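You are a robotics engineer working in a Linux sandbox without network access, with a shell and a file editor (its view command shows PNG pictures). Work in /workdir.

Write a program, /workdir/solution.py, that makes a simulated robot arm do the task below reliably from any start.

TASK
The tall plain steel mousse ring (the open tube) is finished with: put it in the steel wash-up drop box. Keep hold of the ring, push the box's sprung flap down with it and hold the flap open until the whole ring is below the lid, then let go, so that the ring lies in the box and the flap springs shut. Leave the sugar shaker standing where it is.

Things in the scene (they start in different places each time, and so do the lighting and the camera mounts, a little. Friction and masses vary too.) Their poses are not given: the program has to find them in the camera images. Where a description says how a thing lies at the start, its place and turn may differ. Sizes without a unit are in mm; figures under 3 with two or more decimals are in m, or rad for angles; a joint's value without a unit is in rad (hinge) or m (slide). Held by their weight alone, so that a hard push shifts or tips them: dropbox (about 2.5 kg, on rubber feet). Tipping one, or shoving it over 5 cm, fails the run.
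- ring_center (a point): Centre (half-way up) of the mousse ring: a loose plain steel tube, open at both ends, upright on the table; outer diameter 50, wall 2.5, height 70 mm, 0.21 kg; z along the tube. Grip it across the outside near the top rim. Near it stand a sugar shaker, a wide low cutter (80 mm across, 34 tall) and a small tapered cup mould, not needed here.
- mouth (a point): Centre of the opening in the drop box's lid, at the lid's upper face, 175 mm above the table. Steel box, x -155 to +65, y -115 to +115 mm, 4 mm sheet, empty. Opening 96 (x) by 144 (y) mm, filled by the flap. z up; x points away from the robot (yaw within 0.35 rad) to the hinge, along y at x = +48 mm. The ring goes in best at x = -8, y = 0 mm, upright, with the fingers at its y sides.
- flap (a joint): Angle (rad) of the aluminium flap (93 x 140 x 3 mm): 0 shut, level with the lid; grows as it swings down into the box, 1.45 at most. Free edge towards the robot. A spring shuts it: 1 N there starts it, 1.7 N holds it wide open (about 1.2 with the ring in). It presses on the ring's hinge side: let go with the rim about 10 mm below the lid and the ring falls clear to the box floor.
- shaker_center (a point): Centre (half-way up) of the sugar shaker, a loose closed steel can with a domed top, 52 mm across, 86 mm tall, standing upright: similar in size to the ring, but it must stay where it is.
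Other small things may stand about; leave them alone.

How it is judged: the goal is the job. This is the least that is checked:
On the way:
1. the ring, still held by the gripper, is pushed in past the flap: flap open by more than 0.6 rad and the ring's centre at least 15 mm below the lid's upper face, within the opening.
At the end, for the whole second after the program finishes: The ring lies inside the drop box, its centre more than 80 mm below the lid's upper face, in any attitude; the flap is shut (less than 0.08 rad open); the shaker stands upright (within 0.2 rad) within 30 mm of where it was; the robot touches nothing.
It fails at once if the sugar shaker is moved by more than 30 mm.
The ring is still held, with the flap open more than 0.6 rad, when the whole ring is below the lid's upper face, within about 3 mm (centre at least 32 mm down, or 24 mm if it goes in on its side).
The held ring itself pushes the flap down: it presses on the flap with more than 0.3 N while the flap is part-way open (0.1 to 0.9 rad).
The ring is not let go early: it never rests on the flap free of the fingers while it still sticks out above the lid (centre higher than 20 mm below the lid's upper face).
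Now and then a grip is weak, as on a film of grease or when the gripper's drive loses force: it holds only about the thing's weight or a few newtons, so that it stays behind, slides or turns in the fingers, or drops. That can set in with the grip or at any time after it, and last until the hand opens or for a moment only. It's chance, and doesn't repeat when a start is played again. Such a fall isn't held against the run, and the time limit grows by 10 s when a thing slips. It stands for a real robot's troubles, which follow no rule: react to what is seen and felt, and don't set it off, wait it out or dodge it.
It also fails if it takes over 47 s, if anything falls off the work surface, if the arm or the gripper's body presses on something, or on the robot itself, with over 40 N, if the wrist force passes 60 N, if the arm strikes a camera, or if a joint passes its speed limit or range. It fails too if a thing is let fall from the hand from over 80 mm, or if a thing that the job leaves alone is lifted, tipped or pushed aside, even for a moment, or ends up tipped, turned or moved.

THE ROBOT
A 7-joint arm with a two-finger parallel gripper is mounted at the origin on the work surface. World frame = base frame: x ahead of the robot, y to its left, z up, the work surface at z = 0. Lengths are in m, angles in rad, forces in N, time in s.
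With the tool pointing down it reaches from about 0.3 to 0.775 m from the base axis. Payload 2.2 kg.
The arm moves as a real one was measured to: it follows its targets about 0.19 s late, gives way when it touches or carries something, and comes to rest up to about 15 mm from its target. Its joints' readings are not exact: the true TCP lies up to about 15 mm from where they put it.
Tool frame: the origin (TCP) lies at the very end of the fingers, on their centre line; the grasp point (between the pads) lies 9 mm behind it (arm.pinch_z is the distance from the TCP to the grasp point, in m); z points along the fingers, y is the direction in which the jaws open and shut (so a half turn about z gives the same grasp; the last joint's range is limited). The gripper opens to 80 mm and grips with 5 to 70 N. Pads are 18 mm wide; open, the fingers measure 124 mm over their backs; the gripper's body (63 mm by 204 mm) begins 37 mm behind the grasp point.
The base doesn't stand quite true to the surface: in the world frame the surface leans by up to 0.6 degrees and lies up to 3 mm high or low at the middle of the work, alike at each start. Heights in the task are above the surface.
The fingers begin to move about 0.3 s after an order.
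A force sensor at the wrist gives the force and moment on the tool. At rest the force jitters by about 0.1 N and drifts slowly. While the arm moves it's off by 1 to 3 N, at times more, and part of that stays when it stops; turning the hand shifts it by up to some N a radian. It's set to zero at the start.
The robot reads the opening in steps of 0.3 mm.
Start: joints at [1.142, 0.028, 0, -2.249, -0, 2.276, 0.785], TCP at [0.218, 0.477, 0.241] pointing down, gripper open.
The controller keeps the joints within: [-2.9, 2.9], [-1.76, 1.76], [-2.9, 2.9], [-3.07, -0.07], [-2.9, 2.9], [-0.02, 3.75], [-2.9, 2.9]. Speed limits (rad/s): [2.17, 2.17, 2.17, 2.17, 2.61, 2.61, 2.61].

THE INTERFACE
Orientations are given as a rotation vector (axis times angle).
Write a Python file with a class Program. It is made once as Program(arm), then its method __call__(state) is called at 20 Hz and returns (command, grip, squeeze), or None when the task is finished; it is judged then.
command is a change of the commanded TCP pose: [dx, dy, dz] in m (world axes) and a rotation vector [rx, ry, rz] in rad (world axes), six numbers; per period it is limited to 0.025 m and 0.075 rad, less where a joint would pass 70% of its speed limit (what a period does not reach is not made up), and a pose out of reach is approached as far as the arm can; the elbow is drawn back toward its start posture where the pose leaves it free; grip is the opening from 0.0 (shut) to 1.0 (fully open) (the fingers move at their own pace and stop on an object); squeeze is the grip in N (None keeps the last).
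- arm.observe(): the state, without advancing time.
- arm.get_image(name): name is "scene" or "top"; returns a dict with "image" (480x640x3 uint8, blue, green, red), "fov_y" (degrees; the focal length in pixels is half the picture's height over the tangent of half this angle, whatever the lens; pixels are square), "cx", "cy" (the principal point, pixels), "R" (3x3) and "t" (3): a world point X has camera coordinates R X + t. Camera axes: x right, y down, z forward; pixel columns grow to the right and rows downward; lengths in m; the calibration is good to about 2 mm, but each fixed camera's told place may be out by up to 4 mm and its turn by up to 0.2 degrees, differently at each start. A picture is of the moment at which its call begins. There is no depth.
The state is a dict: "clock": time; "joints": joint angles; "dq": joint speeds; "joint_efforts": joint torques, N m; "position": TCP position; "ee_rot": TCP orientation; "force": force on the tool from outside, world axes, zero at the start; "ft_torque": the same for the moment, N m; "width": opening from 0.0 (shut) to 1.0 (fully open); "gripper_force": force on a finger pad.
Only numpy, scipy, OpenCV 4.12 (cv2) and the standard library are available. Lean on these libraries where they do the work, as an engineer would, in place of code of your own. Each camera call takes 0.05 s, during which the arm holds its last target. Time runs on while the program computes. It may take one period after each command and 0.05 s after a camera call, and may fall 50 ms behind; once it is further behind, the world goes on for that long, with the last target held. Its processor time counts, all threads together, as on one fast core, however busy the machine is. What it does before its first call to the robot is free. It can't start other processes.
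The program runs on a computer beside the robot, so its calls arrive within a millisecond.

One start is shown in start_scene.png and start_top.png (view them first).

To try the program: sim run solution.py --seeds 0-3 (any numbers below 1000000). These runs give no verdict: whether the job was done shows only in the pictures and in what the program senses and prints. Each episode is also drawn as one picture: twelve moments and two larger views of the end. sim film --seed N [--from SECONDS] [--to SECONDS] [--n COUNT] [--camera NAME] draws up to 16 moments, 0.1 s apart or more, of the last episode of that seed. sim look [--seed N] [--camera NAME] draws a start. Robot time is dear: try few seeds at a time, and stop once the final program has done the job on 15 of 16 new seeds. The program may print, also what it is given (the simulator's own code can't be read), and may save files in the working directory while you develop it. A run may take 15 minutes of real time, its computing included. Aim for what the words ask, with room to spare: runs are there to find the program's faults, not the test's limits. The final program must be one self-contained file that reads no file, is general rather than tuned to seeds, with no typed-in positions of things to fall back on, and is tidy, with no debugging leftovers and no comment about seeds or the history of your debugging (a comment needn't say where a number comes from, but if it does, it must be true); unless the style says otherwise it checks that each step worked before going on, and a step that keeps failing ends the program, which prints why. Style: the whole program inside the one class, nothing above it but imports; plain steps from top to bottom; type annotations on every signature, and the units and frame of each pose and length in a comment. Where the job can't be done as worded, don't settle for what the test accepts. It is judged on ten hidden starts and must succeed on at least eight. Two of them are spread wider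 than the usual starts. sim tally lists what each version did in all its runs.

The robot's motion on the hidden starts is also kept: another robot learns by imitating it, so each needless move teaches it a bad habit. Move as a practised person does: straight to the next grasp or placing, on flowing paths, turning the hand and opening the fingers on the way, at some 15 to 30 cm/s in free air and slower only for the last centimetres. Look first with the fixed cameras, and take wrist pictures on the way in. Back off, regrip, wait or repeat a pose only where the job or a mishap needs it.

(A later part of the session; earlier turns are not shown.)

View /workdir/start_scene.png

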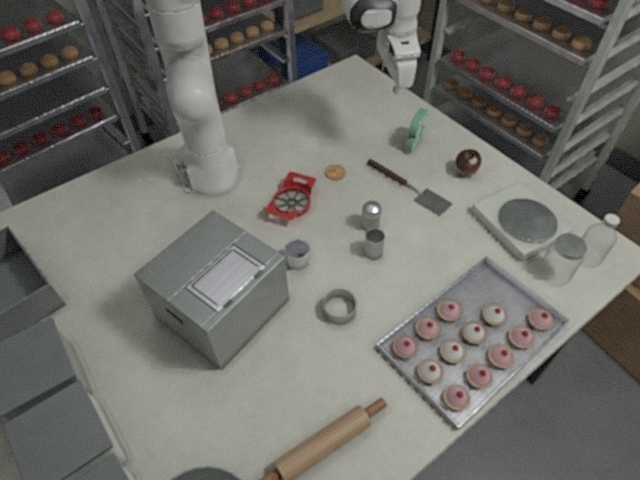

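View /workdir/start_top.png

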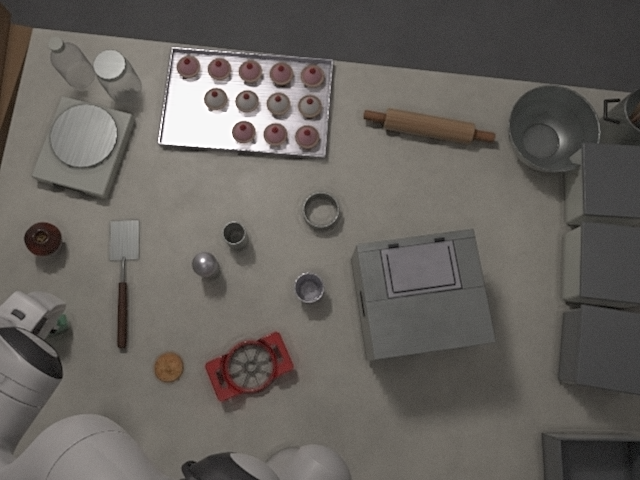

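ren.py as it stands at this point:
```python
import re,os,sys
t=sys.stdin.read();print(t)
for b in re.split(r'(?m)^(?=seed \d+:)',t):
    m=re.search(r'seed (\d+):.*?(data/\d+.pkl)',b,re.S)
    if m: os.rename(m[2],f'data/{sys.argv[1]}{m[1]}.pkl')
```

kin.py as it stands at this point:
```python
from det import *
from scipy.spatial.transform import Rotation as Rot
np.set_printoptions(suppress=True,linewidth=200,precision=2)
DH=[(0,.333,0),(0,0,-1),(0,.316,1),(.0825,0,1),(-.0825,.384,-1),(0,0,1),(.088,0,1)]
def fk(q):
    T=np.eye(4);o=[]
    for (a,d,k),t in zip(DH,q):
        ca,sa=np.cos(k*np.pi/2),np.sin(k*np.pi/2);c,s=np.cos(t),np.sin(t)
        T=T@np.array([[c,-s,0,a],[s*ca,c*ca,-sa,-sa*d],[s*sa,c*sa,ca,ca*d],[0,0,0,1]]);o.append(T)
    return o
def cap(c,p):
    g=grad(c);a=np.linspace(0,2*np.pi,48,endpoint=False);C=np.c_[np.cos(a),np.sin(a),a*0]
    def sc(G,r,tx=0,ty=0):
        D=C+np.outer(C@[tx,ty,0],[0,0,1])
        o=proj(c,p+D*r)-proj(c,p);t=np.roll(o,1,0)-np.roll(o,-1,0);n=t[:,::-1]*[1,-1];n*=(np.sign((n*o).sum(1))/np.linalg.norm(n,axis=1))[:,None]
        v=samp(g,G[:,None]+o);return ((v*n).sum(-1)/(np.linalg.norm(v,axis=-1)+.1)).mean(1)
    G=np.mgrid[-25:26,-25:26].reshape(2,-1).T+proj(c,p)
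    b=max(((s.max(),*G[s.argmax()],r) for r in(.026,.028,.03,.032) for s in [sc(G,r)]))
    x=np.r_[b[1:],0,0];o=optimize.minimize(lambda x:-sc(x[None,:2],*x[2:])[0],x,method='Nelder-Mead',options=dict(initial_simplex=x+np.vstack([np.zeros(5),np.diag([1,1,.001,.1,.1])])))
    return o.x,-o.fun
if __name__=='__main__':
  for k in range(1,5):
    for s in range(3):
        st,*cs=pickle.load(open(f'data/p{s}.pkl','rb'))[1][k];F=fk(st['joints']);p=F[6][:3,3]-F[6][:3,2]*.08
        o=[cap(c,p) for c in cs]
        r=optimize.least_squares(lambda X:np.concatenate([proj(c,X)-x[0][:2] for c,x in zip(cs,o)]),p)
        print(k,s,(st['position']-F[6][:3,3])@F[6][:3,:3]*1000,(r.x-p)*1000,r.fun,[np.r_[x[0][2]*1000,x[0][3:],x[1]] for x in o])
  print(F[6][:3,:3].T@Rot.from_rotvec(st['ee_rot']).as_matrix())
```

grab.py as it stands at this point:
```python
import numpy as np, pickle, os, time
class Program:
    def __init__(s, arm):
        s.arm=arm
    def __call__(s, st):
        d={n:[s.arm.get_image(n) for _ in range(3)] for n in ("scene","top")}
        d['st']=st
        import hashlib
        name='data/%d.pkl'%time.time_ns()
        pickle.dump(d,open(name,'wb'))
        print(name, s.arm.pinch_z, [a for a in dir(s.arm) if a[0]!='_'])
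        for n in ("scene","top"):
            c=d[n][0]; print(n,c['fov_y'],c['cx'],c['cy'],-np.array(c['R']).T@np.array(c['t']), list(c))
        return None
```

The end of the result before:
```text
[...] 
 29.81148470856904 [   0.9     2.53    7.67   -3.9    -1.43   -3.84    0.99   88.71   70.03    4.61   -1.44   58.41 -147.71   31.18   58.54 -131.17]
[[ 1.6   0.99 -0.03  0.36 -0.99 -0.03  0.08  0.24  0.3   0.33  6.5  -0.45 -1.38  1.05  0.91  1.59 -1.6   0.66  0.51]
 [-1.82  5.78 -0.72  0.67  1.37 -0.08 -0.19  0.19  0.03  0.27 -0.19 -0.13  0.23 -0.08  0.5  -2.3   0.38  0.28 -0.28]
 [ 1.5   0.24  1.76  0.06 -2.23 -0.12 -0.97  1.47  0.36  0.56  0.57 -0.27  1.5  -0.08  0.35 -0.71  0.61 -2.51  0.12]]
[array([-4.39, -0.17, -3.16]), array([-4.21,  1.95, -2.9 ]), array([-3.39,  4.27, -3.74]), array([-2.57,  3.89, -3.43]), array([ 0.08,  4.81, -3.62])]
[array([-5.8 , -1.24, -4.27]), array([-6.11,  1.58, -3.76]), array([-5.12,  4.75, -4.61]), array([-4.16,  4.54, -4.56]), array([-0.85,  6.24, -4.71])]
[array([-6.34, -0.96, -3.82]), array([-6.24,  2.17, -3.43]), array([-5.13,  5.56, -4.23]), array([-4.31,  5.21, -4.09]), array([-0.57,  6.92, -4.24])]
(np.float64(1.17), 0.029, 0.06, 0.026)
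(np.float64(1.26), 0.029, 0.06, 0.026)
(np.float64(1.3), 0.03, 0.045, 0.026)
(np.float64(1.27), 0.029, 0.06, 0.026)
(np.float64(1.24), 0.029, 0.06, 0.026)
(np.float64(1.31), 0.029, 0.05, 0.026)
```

```bash
cd /workdir; cat > solution.py <<'E'
from collections import namedtuple
from functools import partial
from typing import Any, Callable, Generator, Optional, Sequence

import cv2
import numpy as np
from scipy.optimize import approx_fprime, minimize
from scipy.spatial.transform import Rotation


class Program:
    """Posts the mousse ring through the sprung flap of the drop box.

    Units are m, rad, s and N, and px in pictures. Points and directions are in the world
    frame unless a comment names another. A yaw is the heading of an x axis about world z.
    The steps are generators that yield one (command, grip, squeeze) per control period.
    """

    # A round thing: radii of its upper and lower ends, and its length (m).
    Shape = namedtuple("Shape", "upper lower length")
    # A thing found: match score, centre (m, world), unit axis (world), centre pixel by camera.
    Sighting = namedtuple("Sighting", "score centre axis pixels")

    class Failure(Exception):
        """A step could not be done; the message says why."""

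    UP = np.array([0.0, 0.0, 1.0])
    CAMERAS = ("top", "scene")
    PERIOD = 0.05  # s
    LAG = 0.22  # s from a command to the reading that shows it

    RING = Shape(0.025, 0.025, 0.070)
    CUP = Shape(0.031, 0.025, 0.055)
    LID_HEIGHT = 0.175  # m above the table
    BOX_CENTRE = np.array([-0.045, 0.0])  # m, mouth frame
    BOX_HALF = np.array([0.110, 0.115])  # m, mouth frame
    # Dark lines on the lid as (x0, y0, x1, y1), mm, mouth frame.
    FLAP_LINES = ((-36.5, -60, -36.5, 60), (-36.5, -60, 37, -60), (-36.5, 60, 37, 60))
    LID_LINES = ((-47, -71, -47, 71), (-47, -71, 46, -71), (-47, 71, 46, 71),
                 (51, -53, 51, -37), (51, 53, 51, 37), (53, -53, 53, -37), (53, 53, 53, 37))

    # Modified Denavit-Hartenberg rows: a (m), d (m), alpha (quarter turns).
    LINKS = ((0, 0.333, 0), (0, 0, -1), (0, 0.316, 1), (0.0825, 0, 1),
             (-0.0825, 0.384, -1), (0, 0, 1), (0.088, 0, 1))
    TOOL_LENGTH = 0.2192  # m from the last joint's frame to the TCP
    # True minus read joint angles (rad), fitted to pictures of the arm and refined in each run.
    JOINT_OFFSETS = (0.0010, 0.0029, 0.0083, -0.0046, -0.0016, -0.0041, 0.0010)
    # Black patches on the robot, as ellipses: frame (5: link 6, 7: tool), cameras that can see
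    # it, centre and two semi-axes (m, in that frame) whose cross product points outwards.
    MARKS = ((5, CAMERAS, (0.0888, 0.0700, 0.0046), (0, 0, 0.0333), (0.0326, -0.0068, 0)),
             (7, ("scene",), (-0.0014, 0.0584, -0.1477), (0, 0.005, 0), (0.011, 0, 0)),
             (7, ("scene",), (0.0312, 0.0585, -0.1311), (0, 0.015, 0), (0, 0, 0.010)))

    GRIP_DEPTH = 0.016  # m, TCP below the ring's rim
    SQUEEZE = 45.0  # N
    ENTRY_X = -0.008  # m, mouth frame: where the ring's axis goes in
    RIM_DEPTH = 0.014  # m, rim below the lid at release
    CARRY_HEIGHT = 0.285  # m, TCP above the table
    FAST, SLOW = 0.28, 0.07  # m/s

    def __init__(self, arm: Any) -> None:
        self.arm = arm
        self.state: dict = {}
        self.grip = 1.0
        # Kalman estimate: shift (m) and turn (rad) of each camera [0:12], joint offsets (rad)
        # [12:19], and the ring's [19:21] and the mouth's [21:23] x and y (m, world).
        self.estimate = np.r_[np.zeros(12), self.JOINT_OFFSETS, np.zeros(4)]
        self.covariance = np.diag(np.r_[[0.0025] * 12, [0.004] * 7, [0.05] * 4] ** 2)
        self.steps = self.do_job()

    def __call__(self, state: dict) -> Optional[tuple]:
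        self.state = state
        try:
            return next(self.steps, None)
        except self.Failure as failure:
            print(f"Stopped: {failure}.")
            return None

    # ---------------------------------------------------------------- the job

    def do_job(self) -> Generator:
        self.start_servo()
        self.first_views = self.look()
        self.find_mouth(self.first_views)
        ring = self.find_ring(self.first_views)
        yield from self.grasp(ring)
        held = yield from self.insert(ring)
        print("held", held)
        yield from self.release()
        print("shut", self.flap_is_shut())

    def grasp(self, ring: Sighting) -> Generator:
        self.register(19, ring.centre, ring.pixels)
        yaw = self.choose_yaw(ring)
        height = ring.centre[2] + self.RING.length / 2 - self.GRIP_DEPTH
        x, y = self.estimate[19:21]
        yield from self.move([(x, y, height + 0.13), (x, y, height)], yaw, creep=0.035,
                             target=19, glances=(0.2, 0.11))
        yield from self.settle()
        self.grip = 0.0
        for _ in range(30):
            yield self.servo()
            if self.holding() and self.state["gripper_force"] > 0.6 * self.SQUEEZE:
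                return True
        return False

    def insert(self, ring: Sighting) -> Generator:
        x, y, lid = self.on_lid(np.array([self.ENTRY_X, 0, 0]))
        path = [(*self.goal[:2], self.CARRY_HEIGHT), (x, y, self.CARRY_HEIGHT),
                (x, y, lid - self.RIM_DEPTH - self.GRIP_DEPTH)]
        done = yield from self.move(path, self.box_yaw, creep=0.095, target=21, glances=(0.2,),
                                    check=self.holding)
        yield from self.settle()
        return done

    def release(self) -> Generator:
        self.grip = 0.85
        for _ in range(12):
            yield self.servo()
        yield from self.move([(*self.goal[:2], self.CARRY_HEIGHT)], self.yaw)
        yield from self.settle()

    def holding(self) -> bool:
        """Whether the jaws stand about a ring's diameter apart."""
        return 0.044 < 0.08 * self.state["width"] < 0.054

    def choose_yaw(self, ring: Sighting) -> float:
        """The hand's yaw that needs little turning and keeps clear of the ring's neighbours."""
        yaws = np.arange(-0.9, 2.2, 0.05)
        costs = [100 * max(0.0, 0.025 - self.clearance(ring.centre, yaw))
                 + abs(yaw - self.box_yaw) * 0.3 + abs(yaw - self.yaw) * 0.15 for yaw in yaws]
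        return yaws[np.argmin(costs)]

    def clearance(self, centre: np.ndarray, yaw: float) -> float:
        """Least horizontal gap (m) from the open hand at centre (m) to the things around."""
        turn = self.about_z(yaw)
        fingers = self.grid((-0.011, 0.012), (-0.062, 0.063), 0.0052, 0) @ turn.T + centre
        body = self.grid((-0.045, 0.046), (-0.105, 0.106), 0.015, 0) @ turn.T + centre
        gaps = [np.linalg.norm((fingers - other)[:, :2], axis=1).min() - self.CUP.upper
                for other in self.neighbours]
        return min(gaps + [self.box_distance(body).min()])

    # ---------------------------------------------------------------- moving

    def start_servo(self) -> None:
        tool = self.frames(self.estimate)[7]
        self.goal = tool[:3, 3]  # m, where the true TCP should be
        self.yaw = np.arctan2(tool[1, 0], tool[0, 0])
        self.history = [(self.state["clock"], *self.goal, self.yaw)]
        self.sent_position = np.array(self.state["position"])  # m, the controller's target
        self.sent_rotation = Rotation.from_rotvec(self.state["ee_rot"])
        # Shift (m) and rotation vector (rad) added to the goal so that the true TCP reaches it.
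        self.trim = np.r_[self.sent_position - self.goal,
                          (self.sent_rotation * self.pointing_down(self.yaw).inv()).as_rotvec()]

    def servo(self) -> tuple:
        """One command towards the goal, with the error left after the lag integrated away."""
        now = self.state["clock"]
        self.history = self.history[-20:] + [(now, *self.goal, self.yaw)]
        times, *columns = np.transpose(self.history)
        due = np.array([np.interp(now - self.LAG, times, column) for column in columns])
        tool = self.frames(self.estimate)[7]
        twist = self.pointing_down(due[3]) * Rotation.from_matrix(tool[:3, :3]).inv()
        error = np.r_[np.clip(due[:3] - tool[:3, 3], -0.006, 0.006),
                      np.clip(twist.as_rotvec(), -0.02, 0.02)]
        self.trim += 1.5 * self.PERIOD * error
        self.trim[:3] = np.clip(self.trim[:3], -0.03, 0.03)

        wanted = Rotation.from_rotvec(self.trim[3:]) * self.pointing_down(self.yaw)
        shift = self.goal + self.trim[:3] - self.sent_position
        turn = (wanted * self.sent_rotation.inv()).as_rotvec()
        shift /= max(1.0, np.linalg.norm(shift) / 0.02)
        turn /= max(1.0, np.linalg.norm(turn) / 0.06)
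        self.sent_position += shift
        self.sent_rotation = Rotation.from_rotvec(turn) * self.sent_rotation
        return np.r_[shift, turn], self.grip, self.SQUEEZE

    def settle(self) -> Generator:
        """Hold the goal until the true TCP is within 2.5 mm of it."""
        for _ in range(40):
            if np.linalg.norm(self.frames(self.estimate)[7][:3, 3] - self.goal) < 0.0025:
                return True
            yield self.servo()
        return False

    def move(self, waypoints: Sequence, yaw: float, creep: float = 0.0, target: int = 21,
             glances: Sequence = (), check: Optional[Callable] = None) -> Generator:
        """Sweep the TCP through waypoints (m), turning to yaw; False if it had to break off.

        The last creep metres are slow. With each distance in glances (m) left to go, the hand
        is sighted, and the path follows what that does to the estimate at index target.
        """
        points, left, times = self.plan(np.vstack([self.goal, waypoints]), creep)
        share = np.clip(times / np.interp(-creep - 0.03, -left, times), 0, 1)
        yaws = self.yaw + (yaw - self.yaw) * share ** 2 * (3 - 2 * share)
        times *= max(1.0, np.abs(np.gradient(yaws, times)).max() / 1.2)
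        aimed_at = self.estimate[target:target + 2].copy()
        glances = list(glances)
        elapsed, last_clock = 0.0, np.inf
        while elapsed < times[-1]:
            if np.linalg.norm(self.state["force"]) > 15 or (check and not check()):
                return False
            if glances and np.interp(elapsed, times, left) < glances[0]:
                glances.pop(0)
                for name in self.CAMERAS:
                    self.sight_hand(name)
            elapsed += np.clip(self.state["clock"] - last_clock, self.PERIOD, 2 * self.PERIOD)
            last_clock = self.state["clock"]
            self.goal = np.array([np.interp(elapsed, times, column) for column in points.T])
            self.goal[:2] += self.estimate[target:target + 2] - aimed_at
            self.yaw = np.interp(elapsed, times, yaws)
            yield self.servo()
        return True

    def plan(self, corners: np.ndarray, creep: float) -> tuple:
        """Round off a polyline (m) and time it: points (m), distance left (m) and time (s)."""
        u = np.linspace(0, 1, 30)[:, None]
        pieces = [corners[0]]
        for before, corner, after in zip(corners, corners[1:], corners[2:]):
            back, ahead = (leg * min(0.45, 0.11 / (np.linalg.norm(leg) + 1e-9))
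                           for leg in (before - corner, after - corner))
            pieces.append(corner + (1 - u) ** 2 * back + u ** 2 * ahead)
        rough = np.vstack(pieces + [corners[-1]])
        along = np.r_[0, np.cumsum(np.linalg.norm(np.diff(rough, axis=0), axis=1))]
        gone, step = np.linspace(0, along[-1], 200, retstep=True)
        points = np.column_stack([np.interp(gone, along, column) for column in rough.T])
        left = gone[::-1]

        acceleration = 0.7  # m/s^2, along the path and across it
        bend = np.linalg.norm(np.diff(points, 2, axis=0), axis=1) / step ** 2
        limit = np.minimum(np.where(left < creep, self.SLOW, self.FAST),
                           np.r_[0, np.sqrt(acceleration / (bend + 1e-6)), 0])
        speed = np.sqrt((limit ** 2 + 2 * acceleration * abs(gone - gone[:, None])).min(axis=1))
        return points, left, np.r_[0, np.cumsum(2 * step / (speed[1:] + speed[:-1]))]

    # ---------------------------------------------------------------- finding things

    def find_mouth(self, views: dict) -> None:
        """Locate the mouth and the box's yaw by the dark lines on the lid."""
        lines = self.line_points(self.FLAP_LINES + self.LID_LINES)
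        ridges = {name: self.dark_lines(view) for name, view in views.items()}
        cell = 0.003  # m
        plane = self.grid((0.1, 0.9), (-0.6, 0.599), cell, self.LID_HEIGHT).reshape(-1, 400, 3)
        flat = self.sample(cv2.GaussianBlur(ridges["top"], (0, 0), 0.7),
                           self.project(views["top"], plane))
        matches = []
        for yaw in np.arange(-0.8, 0.81, 0.05):
            template = np.zeros((65, 65), np.float32)
            cells = np.round(lines @ self.about_z(yaw).T / cell).astype(int) + 32
            template[cells[:, 0], cells[:, 1]] = 1
            _, score, _, (column, row) = cv2.minMaxLoc(cv2.matchTemplate(
                flat, cv2.GaussianBlur(template, (0, 0), 0.7), cv2.TM_CCOEFF_NORMED))
            matches.append((score, *plane[row + 32, column + 32, :2], yaw))
        score, x, y, yaw = max(matches)
        if score < 0.5:
            raise self.Failure("the drop box's flap is not in sight")

        def misfit(pose: np.ndarray, name: str) -> float:
            placed = lines @ self.about_z(pose[2]).T + (*pose[:2], self.LID_HEIGHT)
            return -self.sample(ridges[name], self.project(views[name], placed[None])).mean()

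        nearby = self.grid((x - 0.02, x + 0.02), (y - 0.02, y + 0.02), 0.0015, self.LID_HEIGHT)
        placings = nearby[:, None] + lines @ self.about_z(yaw).T
        simplex = np.vstack([np.zeros(3), np.diag([0.001, 0.001, 0.02])])
        pixels, yaws = {}, []
        for name, view in views.items():
            scores = self.sample(ridges[name], self.project(view, placings)).mean(axis=1)
            pose = np.r_[nearby[scores.argmax(), :2], yaw]
            pose = minimize(misfit, pose, (name,), "Nelder-Mead",
                            options={"initial_simplex": pose + simplex}).x
            pixels[name] = self.project(view, np.r_[pose[:2], self.LID_HEIGHT])
            yaws.append(pose[2])
        self.box_yaw = np.mean(yaws)
        self.register(21, np.array([x, y, self.LID_HEIGHT]), pixels)

    def find_ring(self, views: dict) -> Sighting:
        """Pick out the upright ring by its outline and dark bore, and note its neighbours."""
        places = self.grid((0.2, 0.78), (-0.5, 0.5), 0.004, 0)
        tubes = self.search(views, self.RING, [self.UP], places + (0, 0, self.RING.length / 2))
        cups = self.search(views, self.CUP, [self.UP], places + (0, 0, self.CUP.length / 2))
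        rings = [tube for tube in tubes if self.bore_brightness(views["top"], tube) < 0.75]
        if not rings:
            raise self.Failure("the ring is not in sight")
        self.neighbours = [other.centre for other in tubes + cups
                           if np.linalg.norm(other.centre - rings[0].centre) > 0.045]
        return rings[0]

    def search(self, views: dict, shape: Shape, axes: Sequence, centres: np.ndarray) -> list:
        """Sightings, best first, of a shape along one of the axes near one of the centres (m)."""
        scores = np.zeros((len(centres), len(axes)))
        tiles = np.floor(centres / 0.12) @ (10000, 100, 1)
        for tile in np.unique(tiles):
            inside = tiles == tile
            scores[inside] = np.transpose([self.match(views["top"], shape, axis, centres[inside])
                                           for axis in axes])
        best = scores.max(axis=1)
        sightings = []
        for _ in range(12):
            centre, axis = centres[best.argmax()], axes[scores[best.argmax()].argmax()]
            best[np.linalg.norm(centres - centre, axis=1) < 0.035] = -1
            sightings.append(self.refine(views, shape, axis, centre))
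        order = np.argsort([-sighting.score for sighting in sightings])
        return [sightings[i] for i in order if sightings[i].score > 0.42]

    def refine(self, views: dict, shape: Shape, axis: np.ndarray, centre: np.ndarray) -> Sighting:
        """Fit a shape near centre (m) in each camera separately, as their mounts disagree."""
        scores, centres, pixels = [], [], {}
        for name, reach in zip(self.CAMERAS, (0.005, 0.018)):
            nearby = centre + self.grid((-reach, reach), (-reach, reach), 0.001, 0)
            fits = self.match(views[name], shape, axis, nearby)
            scores.append(fits.max())
            centres.append(nearby[fits.argmax()])
            pixels[name] = self.project(views[name], centres[-1])
        return self.Sighting(np.mean(scores) - np.ptp(scores) / 4, np.mean(centres, axis=0),
                             axis, pixels)

    def match(self, view: dict, shape: Shape, axis: np.ndarray, centres: np.ndarray) -> np.ndarray:
        """How well (-1 to 1) the picture's edges follow a shape at each close-set centre (m)."""
        middle = centres.mean(axis=0)
        sight = view["eye"] - middle
        axis = axis * np.copysign(1, sight @ axis)
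        side = np.cross(axis, sight)
        side /= np.linalg.norm(side)
        angles = np.linspace(-1.45, 1.45, 14)[:, None]
        arc = np.cos(angles) * np.cross(side, axis) + np.sin(angles) * side
        end = axis * shape.length / 2
        wall = np.linspace(-end, end, 7)
        flare = np.linspace(shape.lower * side, shape.upper * side, 7)
        curves = [end - (shape.upper - 0.001) * arc, end + (shape.upper - 0.0025) * arc,
                  shape.lower * arc - end, wall + flare, wall - flare]
        curves = [self.project(view, middle + curve) for curve in curves]
        tangents = np.vstack([np.gradient(curve, axis=0) for curve in curves])
        tx, ty = np.float32(tangents.T / np.linalg.norm(tangents, axis=1))
        outline = np.float32(np.vstack(curves) - self.project(view, middle))
        slope = self.sample(view["slope"], np.float32(self.project(view, centres))[:, None] + outline)
        gx, gy = slope[..., 0], slope[..., 1]
        across, along = abs(gx * ty - gy * tx), abs(gx * tx + gy * ty)
        return ((across - along) / (cv2.magnitude(across, along) + 0.02)).mean(axis=1)

    def bore_brightness(self, view: dict, tube: Sighting) -> float:
        """Brightness inside an upright tube's rim, as a share of that around the tube."""
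        circles = np.multiply.outer((0.008, 0.015, 0.05), self.circle() @ np.eye(2, 3))
        pixels = self.project(view, tube.centre + self.UP * self.RING.length / 2 + circles)
        levels = self.sample(view["level"], pixels + tube.pixels[view["name"]]
                             - self.project(view, tube.centre))
        return np.exp(levels[:2] - np.median(levels[2])).mean()

    def flap_is_shut(self) -> bool:
        view = self.view("scene")
        points = self.on_lid(self.line_points(self.FLAP_LINES))
        pixels = self.project_corrected(view, self.estimate, points)[None]
        now, before = (self.sample(self.dark_lines(v), pixels) for v in (view, self.first_views["scene"]))
        return np.mean(now > 0.8 * before)

    # ---------------------------------------------------------------- hand-eye estimate

    def register(self, index: int, centre: np.ndarray, pixels: dict) -> None:
        """Enter a thing near centre (m), seen at these pixels, into the estimate at index."""
        slot = slice(index, index + 2)
        self.estimate[slot] = centre[:2]
        self.covariance[slot] = self.covariance[:, slot] = 0
        self.covariance[slot, slot] = np.eye(2) * 0.05 ** 2

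        def predict(view: dict, estimate: np.ndarray) -> np.ndarray:
            return self.project_corrected(view, estimate, np.r_[estimate[slot], centre[2]])

        for name, pixel in pixels.items():
            self.update(partial(predict, self.first_views[name]), pixel, 0.8)

    def sight_hand(self, name: str) -> None:
        """Correct the estimate by where one camera sees the robot's black patches."""
        self.state = self.arm.observe()
        view = self.view(name)

        def predict(link: int, points: np.ndarray, estimate: np.ndarray) -> np.ndarray:
            frame = self.frames(estimate)[link]
            return self.project_corrected(view, estimate, points @ frame[:3, :3].T + frame[:3, 3])

        for link, cameras, centre, *semi_axes in self.MARKS:
            frame = self.frames(self.estimate)[link]
            normal, sight = frame[:3, :3] @ np.cross(*semi_axes), view["eye"] - frame[:3, 3]
            facing = normal @ sight / np.linalg.norm(normal) / np.linalg.norm(sight)
            if name not in cameras or facing < 0.3:
                continue
            outline = predict(link, centre + self.circle() @ semi_axes, self.estimate)
            pixel, score = self.find_patch(view, outline)
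            if score > 0.45:
                self.update(partial(predict, link, np.array(centre)), pixel, 0.6)
        self.state = self.arm.observe()

    def find_patch(self, view: dict, outline: np.ndarray) -> tuple:
        """Centre (px) and score (up to 1) of the dark patch with about this outline (px)."""
        normals = (np.roll(outline, 1, axis=0) - np.roll(outline, -1, axis=0))[:, ::-1] * (1, -1)
        normals /= np.linalg.norm(normals, axis=1, keepdims=True)
        normals *= np.sign(normals[0] @ (outline[0] - outline.mean(axis=0)))
        for spacing in (1.0, 0.1):
            placings = outline + spacing * np.mgrid[-14:15, -14:15].T.reshape(-1, 1, 2)
            slope = self.sample(view["slope"], placings)
            scores = ((slope * normals).sum(axis=2)
                      / (np.linalg.norm(slope, axis=2) + 0.1)).mean(axis=1)
            outline = placings[scores.argmax()]
        return outline.mean(axis=0), scores.max()

    def update(self, predict: Callable, pixel: np.ndarray, noise: float) -> None:
        """Extended Kalman update with one pixel (noise in px), unless it is an outlier."""
        jacobian = approx_fprime(self.estimate, predict, 1e-6)
        surprise = pixel - predict(self.estimate)
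        weight = np.linalg.inv(jacobian @ self.covariance @ jacobian.T + noise ** 2 * np.eye(2))
        if surprise @ weight @ surprise < 25:
            gain = self.covariance @ jacobian.T @ weight
            self.estimate = self.estimate + gain @ surprise
            self.covariance = self.covariance - gain @ jacobian @ self.covariance

    # ---------------------------------------------------------------- pictures

    def look(self) -> dict:
        return {name: self.view(name) for name in self.CAMERAS}

    def view(self, name: str) -> dict:
        """A picture with its log brightness, the slope of that (1/px) and the eye point (m)."""
        view = self.arm.get_image(name)
        level = np.log(np.float32(cv2.cvtColor(view["image"], cv2.COLOR_BGR2GRAY)) + 8)
        level = cv2.GaussianBlur(level, (0, 0), 0.65)
        slope = np.dstack([cv2.Sobel(level, -1, 1, 0), cv2.Sobel(level, -1, 0, 1)]) / 8
        return dict(view, name=name, level=level, slope=slope,
                    eye=-np.transpose(view["R"]) @ view["t"])

    @staticmethod
    def dark_lines(view: dict) -> np.ndarray:
        return np.sqrt(cv2.morphologyEx(view["level"], cv2.MORPH_BLACKHAT, np.ones((5, 5))) + 0.02)

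    @staticmethod
    def sample(picture: np.ndarray, pixels: np.ndarray) -> np.ndarray:
        """Values of a picture at an (n, m, 2) array of pixels."""
        return cv2.remap(picture, np.float32(pixels), None, cv2.INTER_LINEAR)

    @staticmethod
    def project(view: dict, points: np.ndarray) -> np.ndarray:
        """Pixels of points (m) by the camera's told calibration."""
        local = points @ np.transpose(view["R"]) + view["t"]
        focal = view["image"].shape[0] / 2 / np.tan(np.radians(view["fov_y"]) / 2)
        return focal * local[..., :2] / local[..., 2:] + (view["cx"], view["cy"])

    def project_corrected(self, view: dict, estimate: np.ndarray, points: np.ndarray) -> np.ndarray:
        """Pixels of points (m), allowing for the estimated error of the camera's mount."""
        shift, turn = estimate[:12].reshape(2, 2, 3)[self.CAMERAS.index(view["name"])]
        return self.project(view, points + shift + np.cross(turn, points - view["eye"]))

    # ---------------------------------------------------------------- geometry

    def frames(self, estimate: np.ndarray) -> list:
        """True 4x4 poses (m, world) of links 1 to 7 and of the tool."""
        poses = [np.eye(4)]
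        for (a, d, quarter), angle in zip(self.LINKS, self.state["joints"] + estimate[12:19]):
            c, s, ca, sa = np.cos(angle), np.sin(angle), 1 - abs(quarter), quarter
            poses.append(poses[-1] @ np.array([[c, -s, 0, a], [s * ca, c * ca, -sa, -sa * d],
                                               [s * sa, c * sa, ca, ca * d], [0, 0, 0, 1]]))
        mount = np.eye(4)
        mount[:3, :3], mount[2, 3] = self.about_z(-np.pi / 4), self.TOOL_LENGTH
        return poses[1:] + [poses[-1] @ mount]

    def on_lid(self, points: np.ndarray) -> np.ndarray:
        """World points (m) for points (m) in the mouth frame."""
        return points @ self.about_z(self.box_yaw).T + (*self.estimate[21:23], self.LID_HEIGHT)

    def box_distance(self, points: np.ndarray) -> np.ndarray:
        """How far (m) points (m) lie outside the box's walls; negative over the lid."""
        local = (points[..., :2] - self.estimate[21:23]) @ self.about_z(self.box_yaw)[:2, :2]
        return (abs(local - self.BOX_CENTRE) - self.BOX_HALF).max(axis=-1)

    @staticmethod
    def line_points(lines: Sequence) -> np.ndarray:
        """Points (m, mouth frame) 3 mm apart along lines given in mm."""
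        return np.vstack([np.linspace((a, b, 0), (c, d, 0), int(np.hypot(c - a, d - b) / 3))
                          for a, b, c, d in lines]) / 1000

    @staticmethod
    def grid(xs: tuple, ys: tuple, cell: float, z: float) -> np.ndarray:
        """Points (m) a cell (m) apart over ranges of x and y (m) at height z (m)."""
        x, y = np.meshgrid(np.arange(*xs, cell), np.arange(*ys, cell), indexing="ij")
        return np.column_stack([x.ravel(), y.ravel(), np.full(x.size, z)])

    @staticmethod
    def circle() -> np.ndarray:
        angles = np.linspace(0, 2 * np.pi, 32, endpoint=False)
        return np.column_stack([np.cos(angles), np.sin(angles)])

    @staticmethod
    def about_z(yaw: float) -> np.ndarray:
        return Rotation.from_rotvec((0, 0, yaw)).as_matrix()

    @staticmethod
    def pointing_down(yaw: float) -> Rotation:
        return Rotation.from_euler("xz", (np.pi, yaw))
E
cat > tail.py <<'E'

import pickle, time
Base=Program
class Program(Base):
    def __init__(s,arm):
        super().__init__(arm); s.log=[]; s.pics=[]; s.notes=[]
    def view(s,name):
        v=super().view(name); s.pics.append((s.state,s.estimate.copy(),{k:v[k] for k in('image','R','t','cx','cy','fov_y','name')})); return v
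    def find_patch(s,v,o):
        p,sc=super().find_patch(v,o); s.notes.append((round(s.state['clock'],2),v['name'],(p-o.mean(0)).round(1),round(float(sc),2))); return p,sc
    def hook(s,r): return r
    def __call__(s,st):
        r=super().__call__(st)
        s.log.append(dict(st=s.state,goal=s.goal.copy(),yaw=s.yaw,tool=s.frames(s.estimate)[7],est=s.estimate.copy(),grip=s.grip,trim=s.trim.copy(),by=getattr(s,'box_yaw',0)))
        if r is None:
            name='data/%d.pkl'%time.time_ns();pickle.dump((s.log,s.pics,s.notes),open(name,'wb'));print(name)
            return r
        return s.hook(r)
E
cat > show.py <<'E'
import pickle,sys,numpy as np
np.set_printoptions(suppress=True,linewidth=200,precision=1)
log,pics,notes=pickle.load(open(f'data/{sys.argv[1]}.pkl','rb'))
print(*notes,sep='\n')
a,b=(map(float,sys.argv[3:5]) if len(sys.argv)>3 else (0,99))
for l in log[::int(sys.argv[2])]:
    st=l['st']
    if a<=st['clock']<=b: print('%.2f'%st['clock'],l['tool'][:3,3]*1000,(l['tool'][:3,3]-l['goal'])*1000,'tilt',l['tool'][:2,2]*1000,'off',(l['tool'][:3,3]-st['position'])*1000,'F',np.array(st['force']),'w %.1f %.1f'%(st['width']*80,st['gripper_force']),l['grip'])
E
cat solution.py tail.py > dev.py; sim run dev.py --seeds 0-1 | python3 ren.py r; python3 show.py r0 2; sim tally
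```

```text
seed 0: ran (11.92 s, 0.28 s of it while the program computed)
  peaks (forces smoothed over 0.04 s; joint_speed as a share of its limit): {'wrist_N': 3.96, 'joint_speed': 0.34}
  printed:
    held True
    shut 1.0
    data/1799214773544613038.pkl
seed 1: ran (11.52 s, 0.27 s of it while the program computed)
  peaks (forces smoothed over 0.04 s; joint_speed as a share of its limit): {'wrist_N': 3.76, 'joint_speed': 0.35}
  printed:
    held True
    shut 1.0
    data/1799214775876831999.pkl
seed 0 drawn, picture: /workdir/pics/film_33_0.png
seed 1 drawn, picture: /workdir/pics/film_33_1.png
2 run

(1.62, 'top', array([-0.7,  0.4]), 0.72)
(1.68, 'scene', array([ 0.2, -1.5]), 0.41)
(1.68, 'scene', array([ 0.6, -1.5]), 0.68)
(1.68, 'scene', array([ 0.1, -0.6]), 0.74)
(2.08, 'top', array([0.1, 0. ]), 0.74)
(2.12, 'scene', array([0.2, 0.2]), 0.57)
(2.12, 'scene', array([-0.4,  0. ]), 0.67)
(2.12, 'scene', array([-0.8, -0.1]), 0.7)
(6.33, 'top', array([-0.6,  0. ]), 0.76)
(6.38, 'scene', array([-0.3,  0.9]), 0.59)
(6.38, 'scene', array([-0.4,  0.2]), 0.7)
(6.38, 'scene', array([-0.5, -0.2]), 0.68)
0.00 [213.5 476.7 238.1] [-0.9  1.2  0.2] tilt [-3.1 -9.5] off [-5.5 -0.8 -3.9] F [0. 0. 0.] w 80.0 0.0 1.0
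0.47 [213.5 476.7 238.1] [-8.6 10.9  1.9] tilt [-3.1 -9.5] off [-5.5 -0.8 -3.9] F [-0.  -0.1 -0.2] w 80.0 0.0 1.0
0.57 [214.9 476.  238. ] [-18.   23.7   4.2] tilt [-3.2 -9.7] off [-5.6 -0.8 -3.9] F [-1.1  1.  -0.3] w 80.0 0.0 1.0
0.68 [221.1 471.3 236.4] [-26.9  38.1   5.9] tilt [ -4.7 -13.2] off [-5.6 -0.7 -3.9] F [-1.6  1.3  0.5] w 80.0 0.0 1.0
0.78 [232.4 460.6 232.8] [-32.8  49.1   6.1] tilt [ -8.2 -20. ] off [-5.5 -0.6 -3.8] F [-1.7  1.2  0.5] w 80.0 0.0 1.0
0.88 [248.6 444.3 228.6] [-33.9  54.5   5.6] tilt [-10.4 -22.4] off [-5.5 -0.5 -3.8] F [-0.5  0.8 -0.5] w 80.0 0.0 1.0
0.97 [267.6 423.2 224.2] [-32.2  55.1   5.1] tilt [-12.1 -21.3] off [-5.5 -0.3 -3.7] F [-0.6  0.1 -0.5] w 80.0 0.0 1.0
1.07 [286.5 399.7 220.5] [-30.5  53.3   5.1] tilt [-13.8 -18.1] off [-5.4 -0.  -3.7] F [0.3 0.8 0. ] w 80.0 0.0 1.0
1.18 [303.9 375.7 217.4] [-30.4  51.1   5.8] tilt [-15.  -13.2] off [-5.4  0.2 -3.6] F [ 0.8 -0.8 -0.1] w 80.0 0.0 1.0
1.27 [319.9 352.3 214.5] [-31.6  49.4   6.7] tilt [-15.7  -7.5] off [-5.3  0.5 -3.6] F [ 0.2 -0.4  0. ] w 80.0 0.0 1.0
1.38 [335.3 329.4 211.7] [-33.5  48.2   7.7] tilt [-15.7  -1.8] off [-5.2  0.7 -3.6] F [ 0.7  0.5 -0.9] w 80.0 0.0 1.0
1.48 [350.5 307.  208.7] [-35.5  47.5   8.5] tilt [-14.9   3.3] off [-5.2  0.9 -3.5] F [ 0.7 -0.3  0.1] w 80.0 0.0 1.0
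1.57 [365.9 284.8 205.6] [-37.3  47.    9.7] tilt [-13.3   7.3] off [-5.1  1.2 -3.5] F [ 0.7 -0.1 -0.4] w 80.0 0.0 1.0
1.77 [395.3 242.9 203.9] [-33.8  37.2  18.7] tilt [-4.1 17.4] off [-4.1  2.9 -1.5] F [ 1.8 -1.7 -0.4] w 80.0 0.0 1.0
1.88 [404.1 229.4 202.8] [-38.8  41.   28.4] tilt [-1.3 19. ] off [-4.   3.1 -1.5] F [ 0.4 -0.1  0.5] w 80.0 0.0 1.0
1.98 [416.2 212.6 198.1] [-36.  36.  36.] tilt [ 6.8 20. ] off [-3.9  3.3 -1.5] F [ 0.8 -0.8  0.9] w 80.0 0.0 1.0
2.17 [441.2 171.9 174.7] [-19.6   5.8  36.5] tilt [10.8 10.3] off [-3.9  2.9 -2.2] F [ 1.  -2.5 -0.1] w 80.0 0.0 1.0
2.27 [447.8 161.9 162.6] [-13.9  -3.   44.1] tilt [6.2 3.6] off [-3.9  3.1 -2.2] F [ 1.3 -1.6  0.2] w 80.0 0.0 1.0
2.38 [452.7 158.8 150.4] [-9.  -6.1 50.5] tilt [7.6 6.4] off [-4.   3.2 -2.2] F [ 0.7 -2.   0.7] w 80.0 0.0 1.0
2.48 [455.5 158.  133.6] [-6.2 -7.  45.3] tilt [8.9 7.3] off [-4.1  3.3 -2.3] F [ 0.9 -1.6  0.2] w 80.0 0.0 1.0
2.58 [456.1 159.  114.1] [-5.6 -5.9 33. ] tilt [6.8 3.7] off [-4.2  3.3 -2.3] F [ 0.8 -1.7 -0. ] w 80.0 0.0 1.0
2.67 [456.1 160.6  96.6] [-5.6 -4.3 22.4] tilt [ 1.7 -2.4] off [-4.3  3.3 -2.3] F [ 1.  -1.1 -1. ] w 80.0 0.0 1.0
2.77 [456.9 162.2  83.6] [-4.8 -2.8 16.5] tilt [-2.6 -6.9] off [-4.4  3.4 -2.2] F [ 1.2 -1.1 -1.3] w 80.0 0.0 1.0
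2.88 [458.4 163.5  74.7] [-3.3 -1.5 14.5] tilt [-4.3 -8.3] off [-4.5  3.4 -2.2] F [ 1.1 -1.6 -0.5] w 80.0 0.0 1.0
2.98 [460.  164.2  67.8] [-1.7 -0.8 12.6] tilt [-4.3 -7.5] off [-4.5  3.5 -2.2] F [ 1.2 -1.4 -0.1] w 80.0 0.0 1.0
3.08 [461.2 164.4  61.6] [-0.5 -0.6  7.6] tilt [-3.8 -5.9] off [-4.5  3.5 -2.2] F [ 1.4 -1.1 -0. ] w 80.0 0.0 1.0
3.17 [461.8 164.3  56.1] [ 0.1 -0.7  2.1] tilt [-4.  -5.3] off [-4.6  3.6 -2.2] F [ 0.9 -1.6 -0.7] w 80.0 0.0 0.0
3.27 [462.2 164.3  52.6] [ 0.5 -0.7 -1.4] tilt [-5.  -4.5] off [-4.6  3.6 -2.2] F [ 1.  -1.4 -0.2] w 80.0 0.0 0.0
3.38 [462.6 164.6  51.3] [ 0.9 -0.4 -2.7] tilt [-5.4 -2.7] off [-4.6  3.6 -2.2] F [ 0.8 -1.7 -0.3] w 80.0 0.0 0.0
3.48 [463.  165.1  51.3] [ 1.3  0.2 -2.7] tilt [-5.1 -0.2] off [-4.6  3.6 -2.2] F [ 0.9 -1.4  0. ] w 80.0 0.0 0.0
3.58 [463.3 165.6  51.4] [ 1.6  0.7 -2.6] tilt [-4.7  2.1] off [-4.6  3.6 -2.2] F [ 0.8 -1.3 -0.1] w 73.9 0.0 0.0
3.67 [463.4 166.   51.4] [ 1.7  1.  -2.6] tilt [-4.4  4. ] off [-4.6  3.6 -2.2] F [ 0.7 -1.2 -0.2] w 64.4 0.0 0.0
3.77 [463.4 166.3  51.4] [ 1.8  1.3 -2.6] tilt [-4.3  5.7] off [-4.6  3.6 -2.2] F [ 0.8 -1.4 -0.1] w 54.6 0.0 0.0
3.88 [463.5 166.5  51.4] [ 1.8  1.6 -4.5] tilt [-4.1  7.1] off [-4.6  3.6 -2.2] F [ 0.3 -2.   1.6] w 48.3 44.9 0.0
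3.98 [463.6 166.5  51.4] [  1.9   1.5 -10.5] tilt [-4.3  7.7] off [-4.6  3.7 -2.2] F [ 0.1 -1.7  2.3] w 48.3 44.9 0.0
4.08 [463.7 166.5  51.4] [  2.    1.6 -24.5] tilt [-4.   6.9] off [-4.6  3.7 -2.2] F [ 0.6 -1.2 -1.3] w 48.3 44.9 0.0
4.17 [464.2 166.4  52.3] [  2.6   1.4 -44.6] tilt [-1.7  4.9] off [-4.6  3.7 -2.2] F [ 0.5 -1.7 -3.3] w 48.3 44.9 0.0
4.28 [466.8 167.2  58. ] [  5.1   2.2 -66. ] tilt [7.1 5.3] off [-4.5  3.7 -2.2] F [ 1.4 -1.6 -3.5] w 48.3 44.9 0.0
4.38 [468.5 168.5  71.7] [  6.8   3.5 -80.3] tilt [8.2 5.7] off [-4.5  3.6 -2.2] F [ 0.5 -0.8 -4. ] w 48.3 44.9 0.0
4.47 [469.7 169.7  94.6] [  8.1   4.7 -85.4] tilt [4.7 5.4] off [-4.4  3.5 -2.2] F [ 1.3 -0.6 -4.3] w 48.3 44.9 0.0
4.58 [470.9 170.6 124.5] [  8.7   7.7 -82.8] tilt [2.3 6.4] off [-4.2  3.5 -2.2] F [ 1.2 -1.  -3.5] w 48.3 44.9 0.0
4.67 [471.  170.6 157.1] [  7.5  13.9 -73.2] tilt [1.7 8.1] off [-4.1  3.4 -2.3] F [ 1.2 -1.7 -2.5] w 48.3 44.9 0.0
4.78 [470.2 168.6 188.9] [  4.3  23.1 -61.7] tilt [2.6 9.6] off [-3.9  3.3 -2.3] F [ 0.5 -1.5 -1.6] w 48.3 44.9 0.0
4.88 [469.4 162.9 217.1] [  0.   33.1 -48.8] tilt [ 4.7 10.4] off [-3.7  3.3 -2.3] F [ 0.8 -1.1 -1.8] w 48.3 44.9 0.0
4.97 [469.5 152.3 240.6] [ -4.3  42.7 -36. ] tilt [7.1 8.6] off [-3.5  3.3 -2.3] F [ 0.8 -1.1 -1.8] w 48.3 44.9 0.0
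5.08 [471.  137.  259.1] [ -8.   51.1 -23.8] tilt [9.5 6. ] off [-3.3  3.4 -2.3] F [ 0.7 -1.1 -2.4] w 48.3 44.9 0.0
5.17 [474.  117.  272.5] [-11.   58.3 -12.5] tilt [11.2  4.6] off [-3.1  3.5 -2.3] F [ 0.3 -1.8 -2.1] w 48.3 44.9 0.0
5.28 [478.4  92.8 280.9] [-12.6  61.5  -4.1] tilt [12.5  4. ] off [-2.9  3.6 -2.3] F [ 0.8 -1.4 -1.9] w 48.3 44.9 0.0
5.38 [483.7  65.4 284.9] [-13.3  61.4  -0.1] tilt [13.5  4. ] off [-2.7  3.8 -2.3] F [ 1.3 -0.8 -1.9] w 48.3 44.9 0.0
5.47 [488.   36.7 286.6] [-14.9  60.    1.6] tilt [14.3  4.9] off [-2.4  4.  -2.3] F [ 0.9 -1.5 -2.2] w 48.3 44.9 0.0
5.58 [491.8   8.4 287.8] [-17.1  59.1   2.8] tilt [15.2  6.1] off [-2.2  4.1 -2.3] F [ 0.6 -1.5 -2. ] w 48.3 44.9 0.0
5.67 [496.2 -19.2 288.5] [-18.7  58.9   3.5] tilt [16.  5.] off [-1.9  4.3 -2.3] F [ 1.4 -1.5 -1.8] w 48.3 44.9 0.0
5.78 [501.4 -46.3 288.9] [-19.5  59.1   3.9] tilt [15.9  0.8] off [-1.7  4.5 -2.3] F [ 0.9 -2.1 -2.1] w 48.3 44.9 0.0
5.88 [507.2 -73.4 288.9] [-19.7  59.4   3.9] tilt [14.4 -6.3] off [-1.4  4.6 -2.3] F [ 1.2 -2.  -1.9] w 48.3 44.9 0.0
5.97 [ 513.3 -100.8  288.7] [-19.6  59.4   3.7] tilt [ 11.3 -15.1] off [-1.2  4.8 -2.4] F [ 1.2 -1.7 -1.7] w 48.3 44.9 0.0
6.08 [ 519.5 -127.6  288.3] [-19.4  59.9   3.3] tilt [  8.  -18.8] off [-0.9  5.  -2.4] F [ 0.9 -0.7 -2.1] w 48.3 44.9 0.0
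6.17 [ 526.  -154.2  288. ] [-18.9  60.7   3. ] tilt [  4.8 -18.7] off [-0.7  5.1 -2.5] F [ 0.5 -1.6 -1.4] w 48.3 44.9 0.0
6.28 [ 532.5 -180.7  287.7] [-18.4  61.4   4.3] tilt [  2.2 -16.9] off [-0.4  5.3 -2.6] F [ 0.2 -1.3 -2.2] w 48.3 44.9 0.0
6.47 [ 544.8 -232.8  284.9] [-14.8  48.9  10.7] tilt [ -4.5 -13.7] off [-0.3  4.9 -4.1] F [ 0.9 -3.2 -1.7] w 48.3 44.9 0.0
6.58 [ 549.4 -249.9  282.1] [-14.4  51.   19.1] tilt [ -7.1 -12.8] off [-0.2  4.9 -4.2] F [ 0.2 -0.6 -2.4] w 48.3 44.9 0.0
6.67 [ 555.4 -269.6  278.1] [-10.9  42.6  28.8] tilt [ -5.6 -10.6] off [-0.   5.  -4.3] F [ 1.3 -0.6 -1.3] w 48.3 44.9 0.0
6.78 [ 560.6 -292.9  269.8] [-6.7 23.7 31.4] tilt [ -5.  -10.6] off [ 0.1  5.1 -4.5] F [ 1.1 -2.6 -1.4] w 48.3 44.9 0.0
6.88 [ 563.2 -311.1  256.2] [-4.4  7.  24.9] tilt [-13.1  -6.5] off [ 0.2  5.2 -4.6] F [ 1.4 -3.  -1.3] w 48.3 44.9 0.0
6.97 [ 564.4 -320.7  240.9] [-3.3 -1.9 16.6] tilt [-26.5   1.1] off [ 0.2  5.2 -4.6] F [ 1.  -2.5 -2.6] w 48.3 44.9 0.0
7.08 [ 566.3 -323.6  228.4] [-1.5 -4.7 11.1] tilt [-35.8   6.9] off [ 0.1  5.3 -4.6] F [ 0.9 -1.9 -2.7] w 48.3 44.9 0.0
7.17 [ 569.3 -323.5  221.4] [ 1.5 -4.6 11.1] tilt [-34.7   8. ] off [ 0.1  5.3 -4.6] F [-0.1 -1.2  0.7] w 48.3 44.9 0.0
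7.28 [ 571.5 -322.4  218.6] [ 3.8 -3.6 15.3] tilt [-29.7   9.3] off [ 0.1  5.3 -4.6] F [-0.3 -1.3  0.8] w 48.3 44.9 0.0
7.38 [ 573.2 -321.9  216.5] [ 5.5 -3.1 20.2] tilt [-24.4  10.8] off [ 0.   5.4 -4.6] F [-0.4 -1.2  1.9] w 48.3 44.9 0.0
7.47 [ 574.3 -322.1  212.8] [ 6.6 -3.2 23.5] tilt [-18.2  11.1] off [ 0.   5.4 -4.6] F [-0.2 -1.   2.5] w 48.3 44.9 0.0
7.58 [ 574.6 -321.7  206.9] [ 6.9 -2.9 24.6] tilt [-12.8  11.4] off [ 0.   5.5 -4.6] F [-0.7 -0.5  2. ] w 48.3 44.9 0.0
7.67 [ 573.5 -320.6  198.5] [ 5.7 -1.8 23.2] tilt [-11.2  13.4] off [-0.   5.5 -4.6] F [-1.7 -0.5  1.1] w 48.3 44.9 0.0
7.78 [ 571.9 -319.4  188.3] [ 4.1 -0.6 20. ] tilt [-11.1  15.2] off [-0.1  5.6 -4.6] F [-1.2 -0.2  0.1] w 48.3 44.9 0.0
7.88 [ 570.5 -318.5  177.9] [ 2.8  0.4 16.6] tilt [-10.5  16. ] off [-0.1  5.6 -4.5] F [-0.9 -0.1 -0.4] w 48.3 44.9 0.0
7.97 [ 569.6 -317.9  168.3] [ 1.9  1.  14. ] tilt [-9.  16.1] off [-0.1  5.7 -4.5] F [-1.3 -0.9 -1.1] w 48.3 44.9 0.0
8.07 [ 569.1 -317.5  159.8] [ 1.3  1.3 11.6] tilt [-6.8 15.9] off [-0.2  5.7 -4.5] F [-0.6 -0.1 -1.4] w 48.3 44.9 0.0
8.18 [ 568.8 -317.3  152.4] [1.1 1.5 7.4] tilt [-4.3 15.6] off [-0.2  5.8 -4.5] F [-0.9 -0.5 -1.3] w 48.3 44.9 0.0
8.28 [ 568.7 -317.3  146.1] [0.9 1.6 1.1] tilt [-2.  15.6] off [-0.2  5.8 -4.5] F [-0.5 -0.7 -1.7] w 48.3 44.9 0.85
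8.38 [ 568.5 -317.4  142. ] [ 0.8  1.4 -3. ] tilt [-1.1 15.1] off [-0.2  5.8 -4.5] F [-0.6 -1.1 -2.2] w 48.3 44.9 0.85
8.47 [ 568.6 -317.7  140.5] [ 0.8  1.1 -4.5] tilt [-0.7 14. ] off [-0.2  5.8 -4.4] F [-0.5 -0.8 -1.6] w 48.3 44.9 0.85
8.57 [ 568.7 -317.9  140.4] [ 1.   1.  -4.6] tilt [-0.5 12.5] off [-0.2  5.8 -4.4] F [-0.5 -0.6 -1.7] w 48.3 44.9 0.85
8.68 [ 570.1 -318.9  141. ] [ 2.3 -0.  -4. ] tilt [5.  6.9] off [-0.2  5.9 -4.4] F [ 1.  -1.6 -0.1] w 54.3 0.0 0.85
8.78 [ 571.  -319.4  141.5] [ 3.2 -0.5 -3.5] tilt [8.1 3.2] off [-0.2  5.9 -4.5] F [0.3 0.7 1.2] w 63.9 1.1 0.85
8.88 [ 571.7 -318.5  142.3] [ 4.   0.3 -3.6] tilt [8.7 2.1] off [-0.2  5.9 -4.4] F [-0.8 -0.1  0.8] w 67.4 1.1 0.85
8.97 [ 571.9 -318.6  143.1] [ 4.1  0.2 -9.8] tilt [8.7 0.3] off [-0.2  5.9 -4.4] F [-1.4  0.4  0.6] w 67.9 1.1 0.85
9.07 [ 571.9 -318.8  143.6] [  4.1   0.  -23.2] tilt [ 8.7 -1. ] off [-0.2  5.9 -4.4] F [-1.5  0.4  0.2] w 67.9 1.1 0.85
9.18 [ 572.3 -319.9  146.9] [  4.6  -1.1 -41. ] tilt [11.8 -5.2] off [-0.1  5.8 -4.4] F [-1.4  0.1 -0.2] w 67.9 1.0 0.85
9.28 [ 572.3 -321.1  155.8] [  4.6  -2.3 -59.2] tilt [15.2 -9.4] off [-0.1  5.8 -4.4] F [-0.8 -0.3 -0.1] w 67.9 0.8 0.85
9.38 [ 571.9 -321.8  173. ] [  4.2  -3.  -69.2] tilt [ 15.4 -10.3] off [-0.   5.7 -4.4] F [-0.1 -1.  -0.6] w 67.9 0.4 0.85
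9.47 [ 572.8 -322.2  199.2] [  5.   -3.4 -64. ] tilt [ 16.8 -10. ] off [ 0.1  5.6 -4.4] F [ 1.3 -1.9 -0.3] w 67.9 0.0 0.85
9.57 [ 573.3 -322.   229.7] [  5.5  -3.2 -47.5] tilt [18.4 -8.6] off [ 0.3  5.4 -4.5] F [ 1.6 -1.5  0.1] w 67.9 0.0 0.85
9.68 [ 572.6 -321.2  258. ] [  4.8  -2.3 -26.1] tilt [20.5 -7.7] off [ 0.4  5.3 -4.4] F [ 1.6 -2.1  1.8] w 67.9 0.0 0.85
9.78 [ 571.  -320.2  278.9] [ 3.3 -1.4 -6.1] tilt [22.  -7.2] off [ 0.5  5.2 -4.4] F [ 0.9 -1.3  1.4] w 67.9 0.0 0.85
9.88 [ 569.5 -319.5  290.3] [ 1.8 -0.7  5.3] tilt [22. -7.] off [ 0.5  5.2 -4.4] F [ 0.7 -1.1  1.4] w 67.9 0.0 0.85
9.97 [ 568.5 -319.2  292.9] [ 0.8 -0.3  7.9] tilt [19.9 -6.4] off [ 0.5  5.1 -4.4] F [ 0.7 -1.5  0.8] w 67.9 0.0 0.85
10.07 [ 567.8 -318.9  291.8] [ 0.1 -0.   6.8] tilt [15.5 -5.1] off [ 0.5  5.1 -4.4] F [ 0.8 -1.2  0.1] w 67.9 0.0 0.85
10.18 [ 567.4 -318.6  290.8] [-0.4  0.3  5.8] tilt [12. -4.] off [ 0.5  5.1 -4.4] F [ 1.2 -1.2  0.1] w 67.9 0.0 0.85
10.28 [ 567.1 -318.4  289.7] [-0.7  0.5  4.7] tilt [ 9.4 -3.1] off [ 0.5  5.1 -4.4] F [ 1.  -1.7  0.1] w 67.9 0.0 0.85
10.38 [ 566.9 -318.2  288.8] [-0.9  0.6  3.8] tilt [ 7.3 -2.4] off [ 0.5  5.1 -4.4] F [ 1.1 -1.5  0.2] w 67.9 0.0 0.85
10.47 [ 566.8 -318.2  287.8] [-1.   0.7  2.8] tilt [ 5.7 -1.8] off [ 0.5  5.1 -4.4] F [ 1.2 -1.4  0.1] w 67.9 0.0 0.85
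10.57 [ 566.7 -318.2  287.1] [-1.1  0.7  2.1] tilt [ 4.4 -1.4] off [ 0.5  5.1 -4.4] F [ 0.8 -1.4  0.1] w 67.9 0.0 0.85
version 1, grab.py: 28 runs, on seeds 0-23; peak wrist force 0 N, highest fall 0 mm, largest shift of a thing to be left alone 0 mm
version 2, probe.py: 3 runs, on seeds 0-2; peak wrist force 1 N, highest fall 0 mm, largest shift of a thing to be left alone 0 mm
version 3, dev.py: 2 runs, on seeds 0-1; peak wrist force 4 N, highest fall 40 mm, largest shift of a thing to be left alone 0 mm
The program as it stands hasn't run.
```

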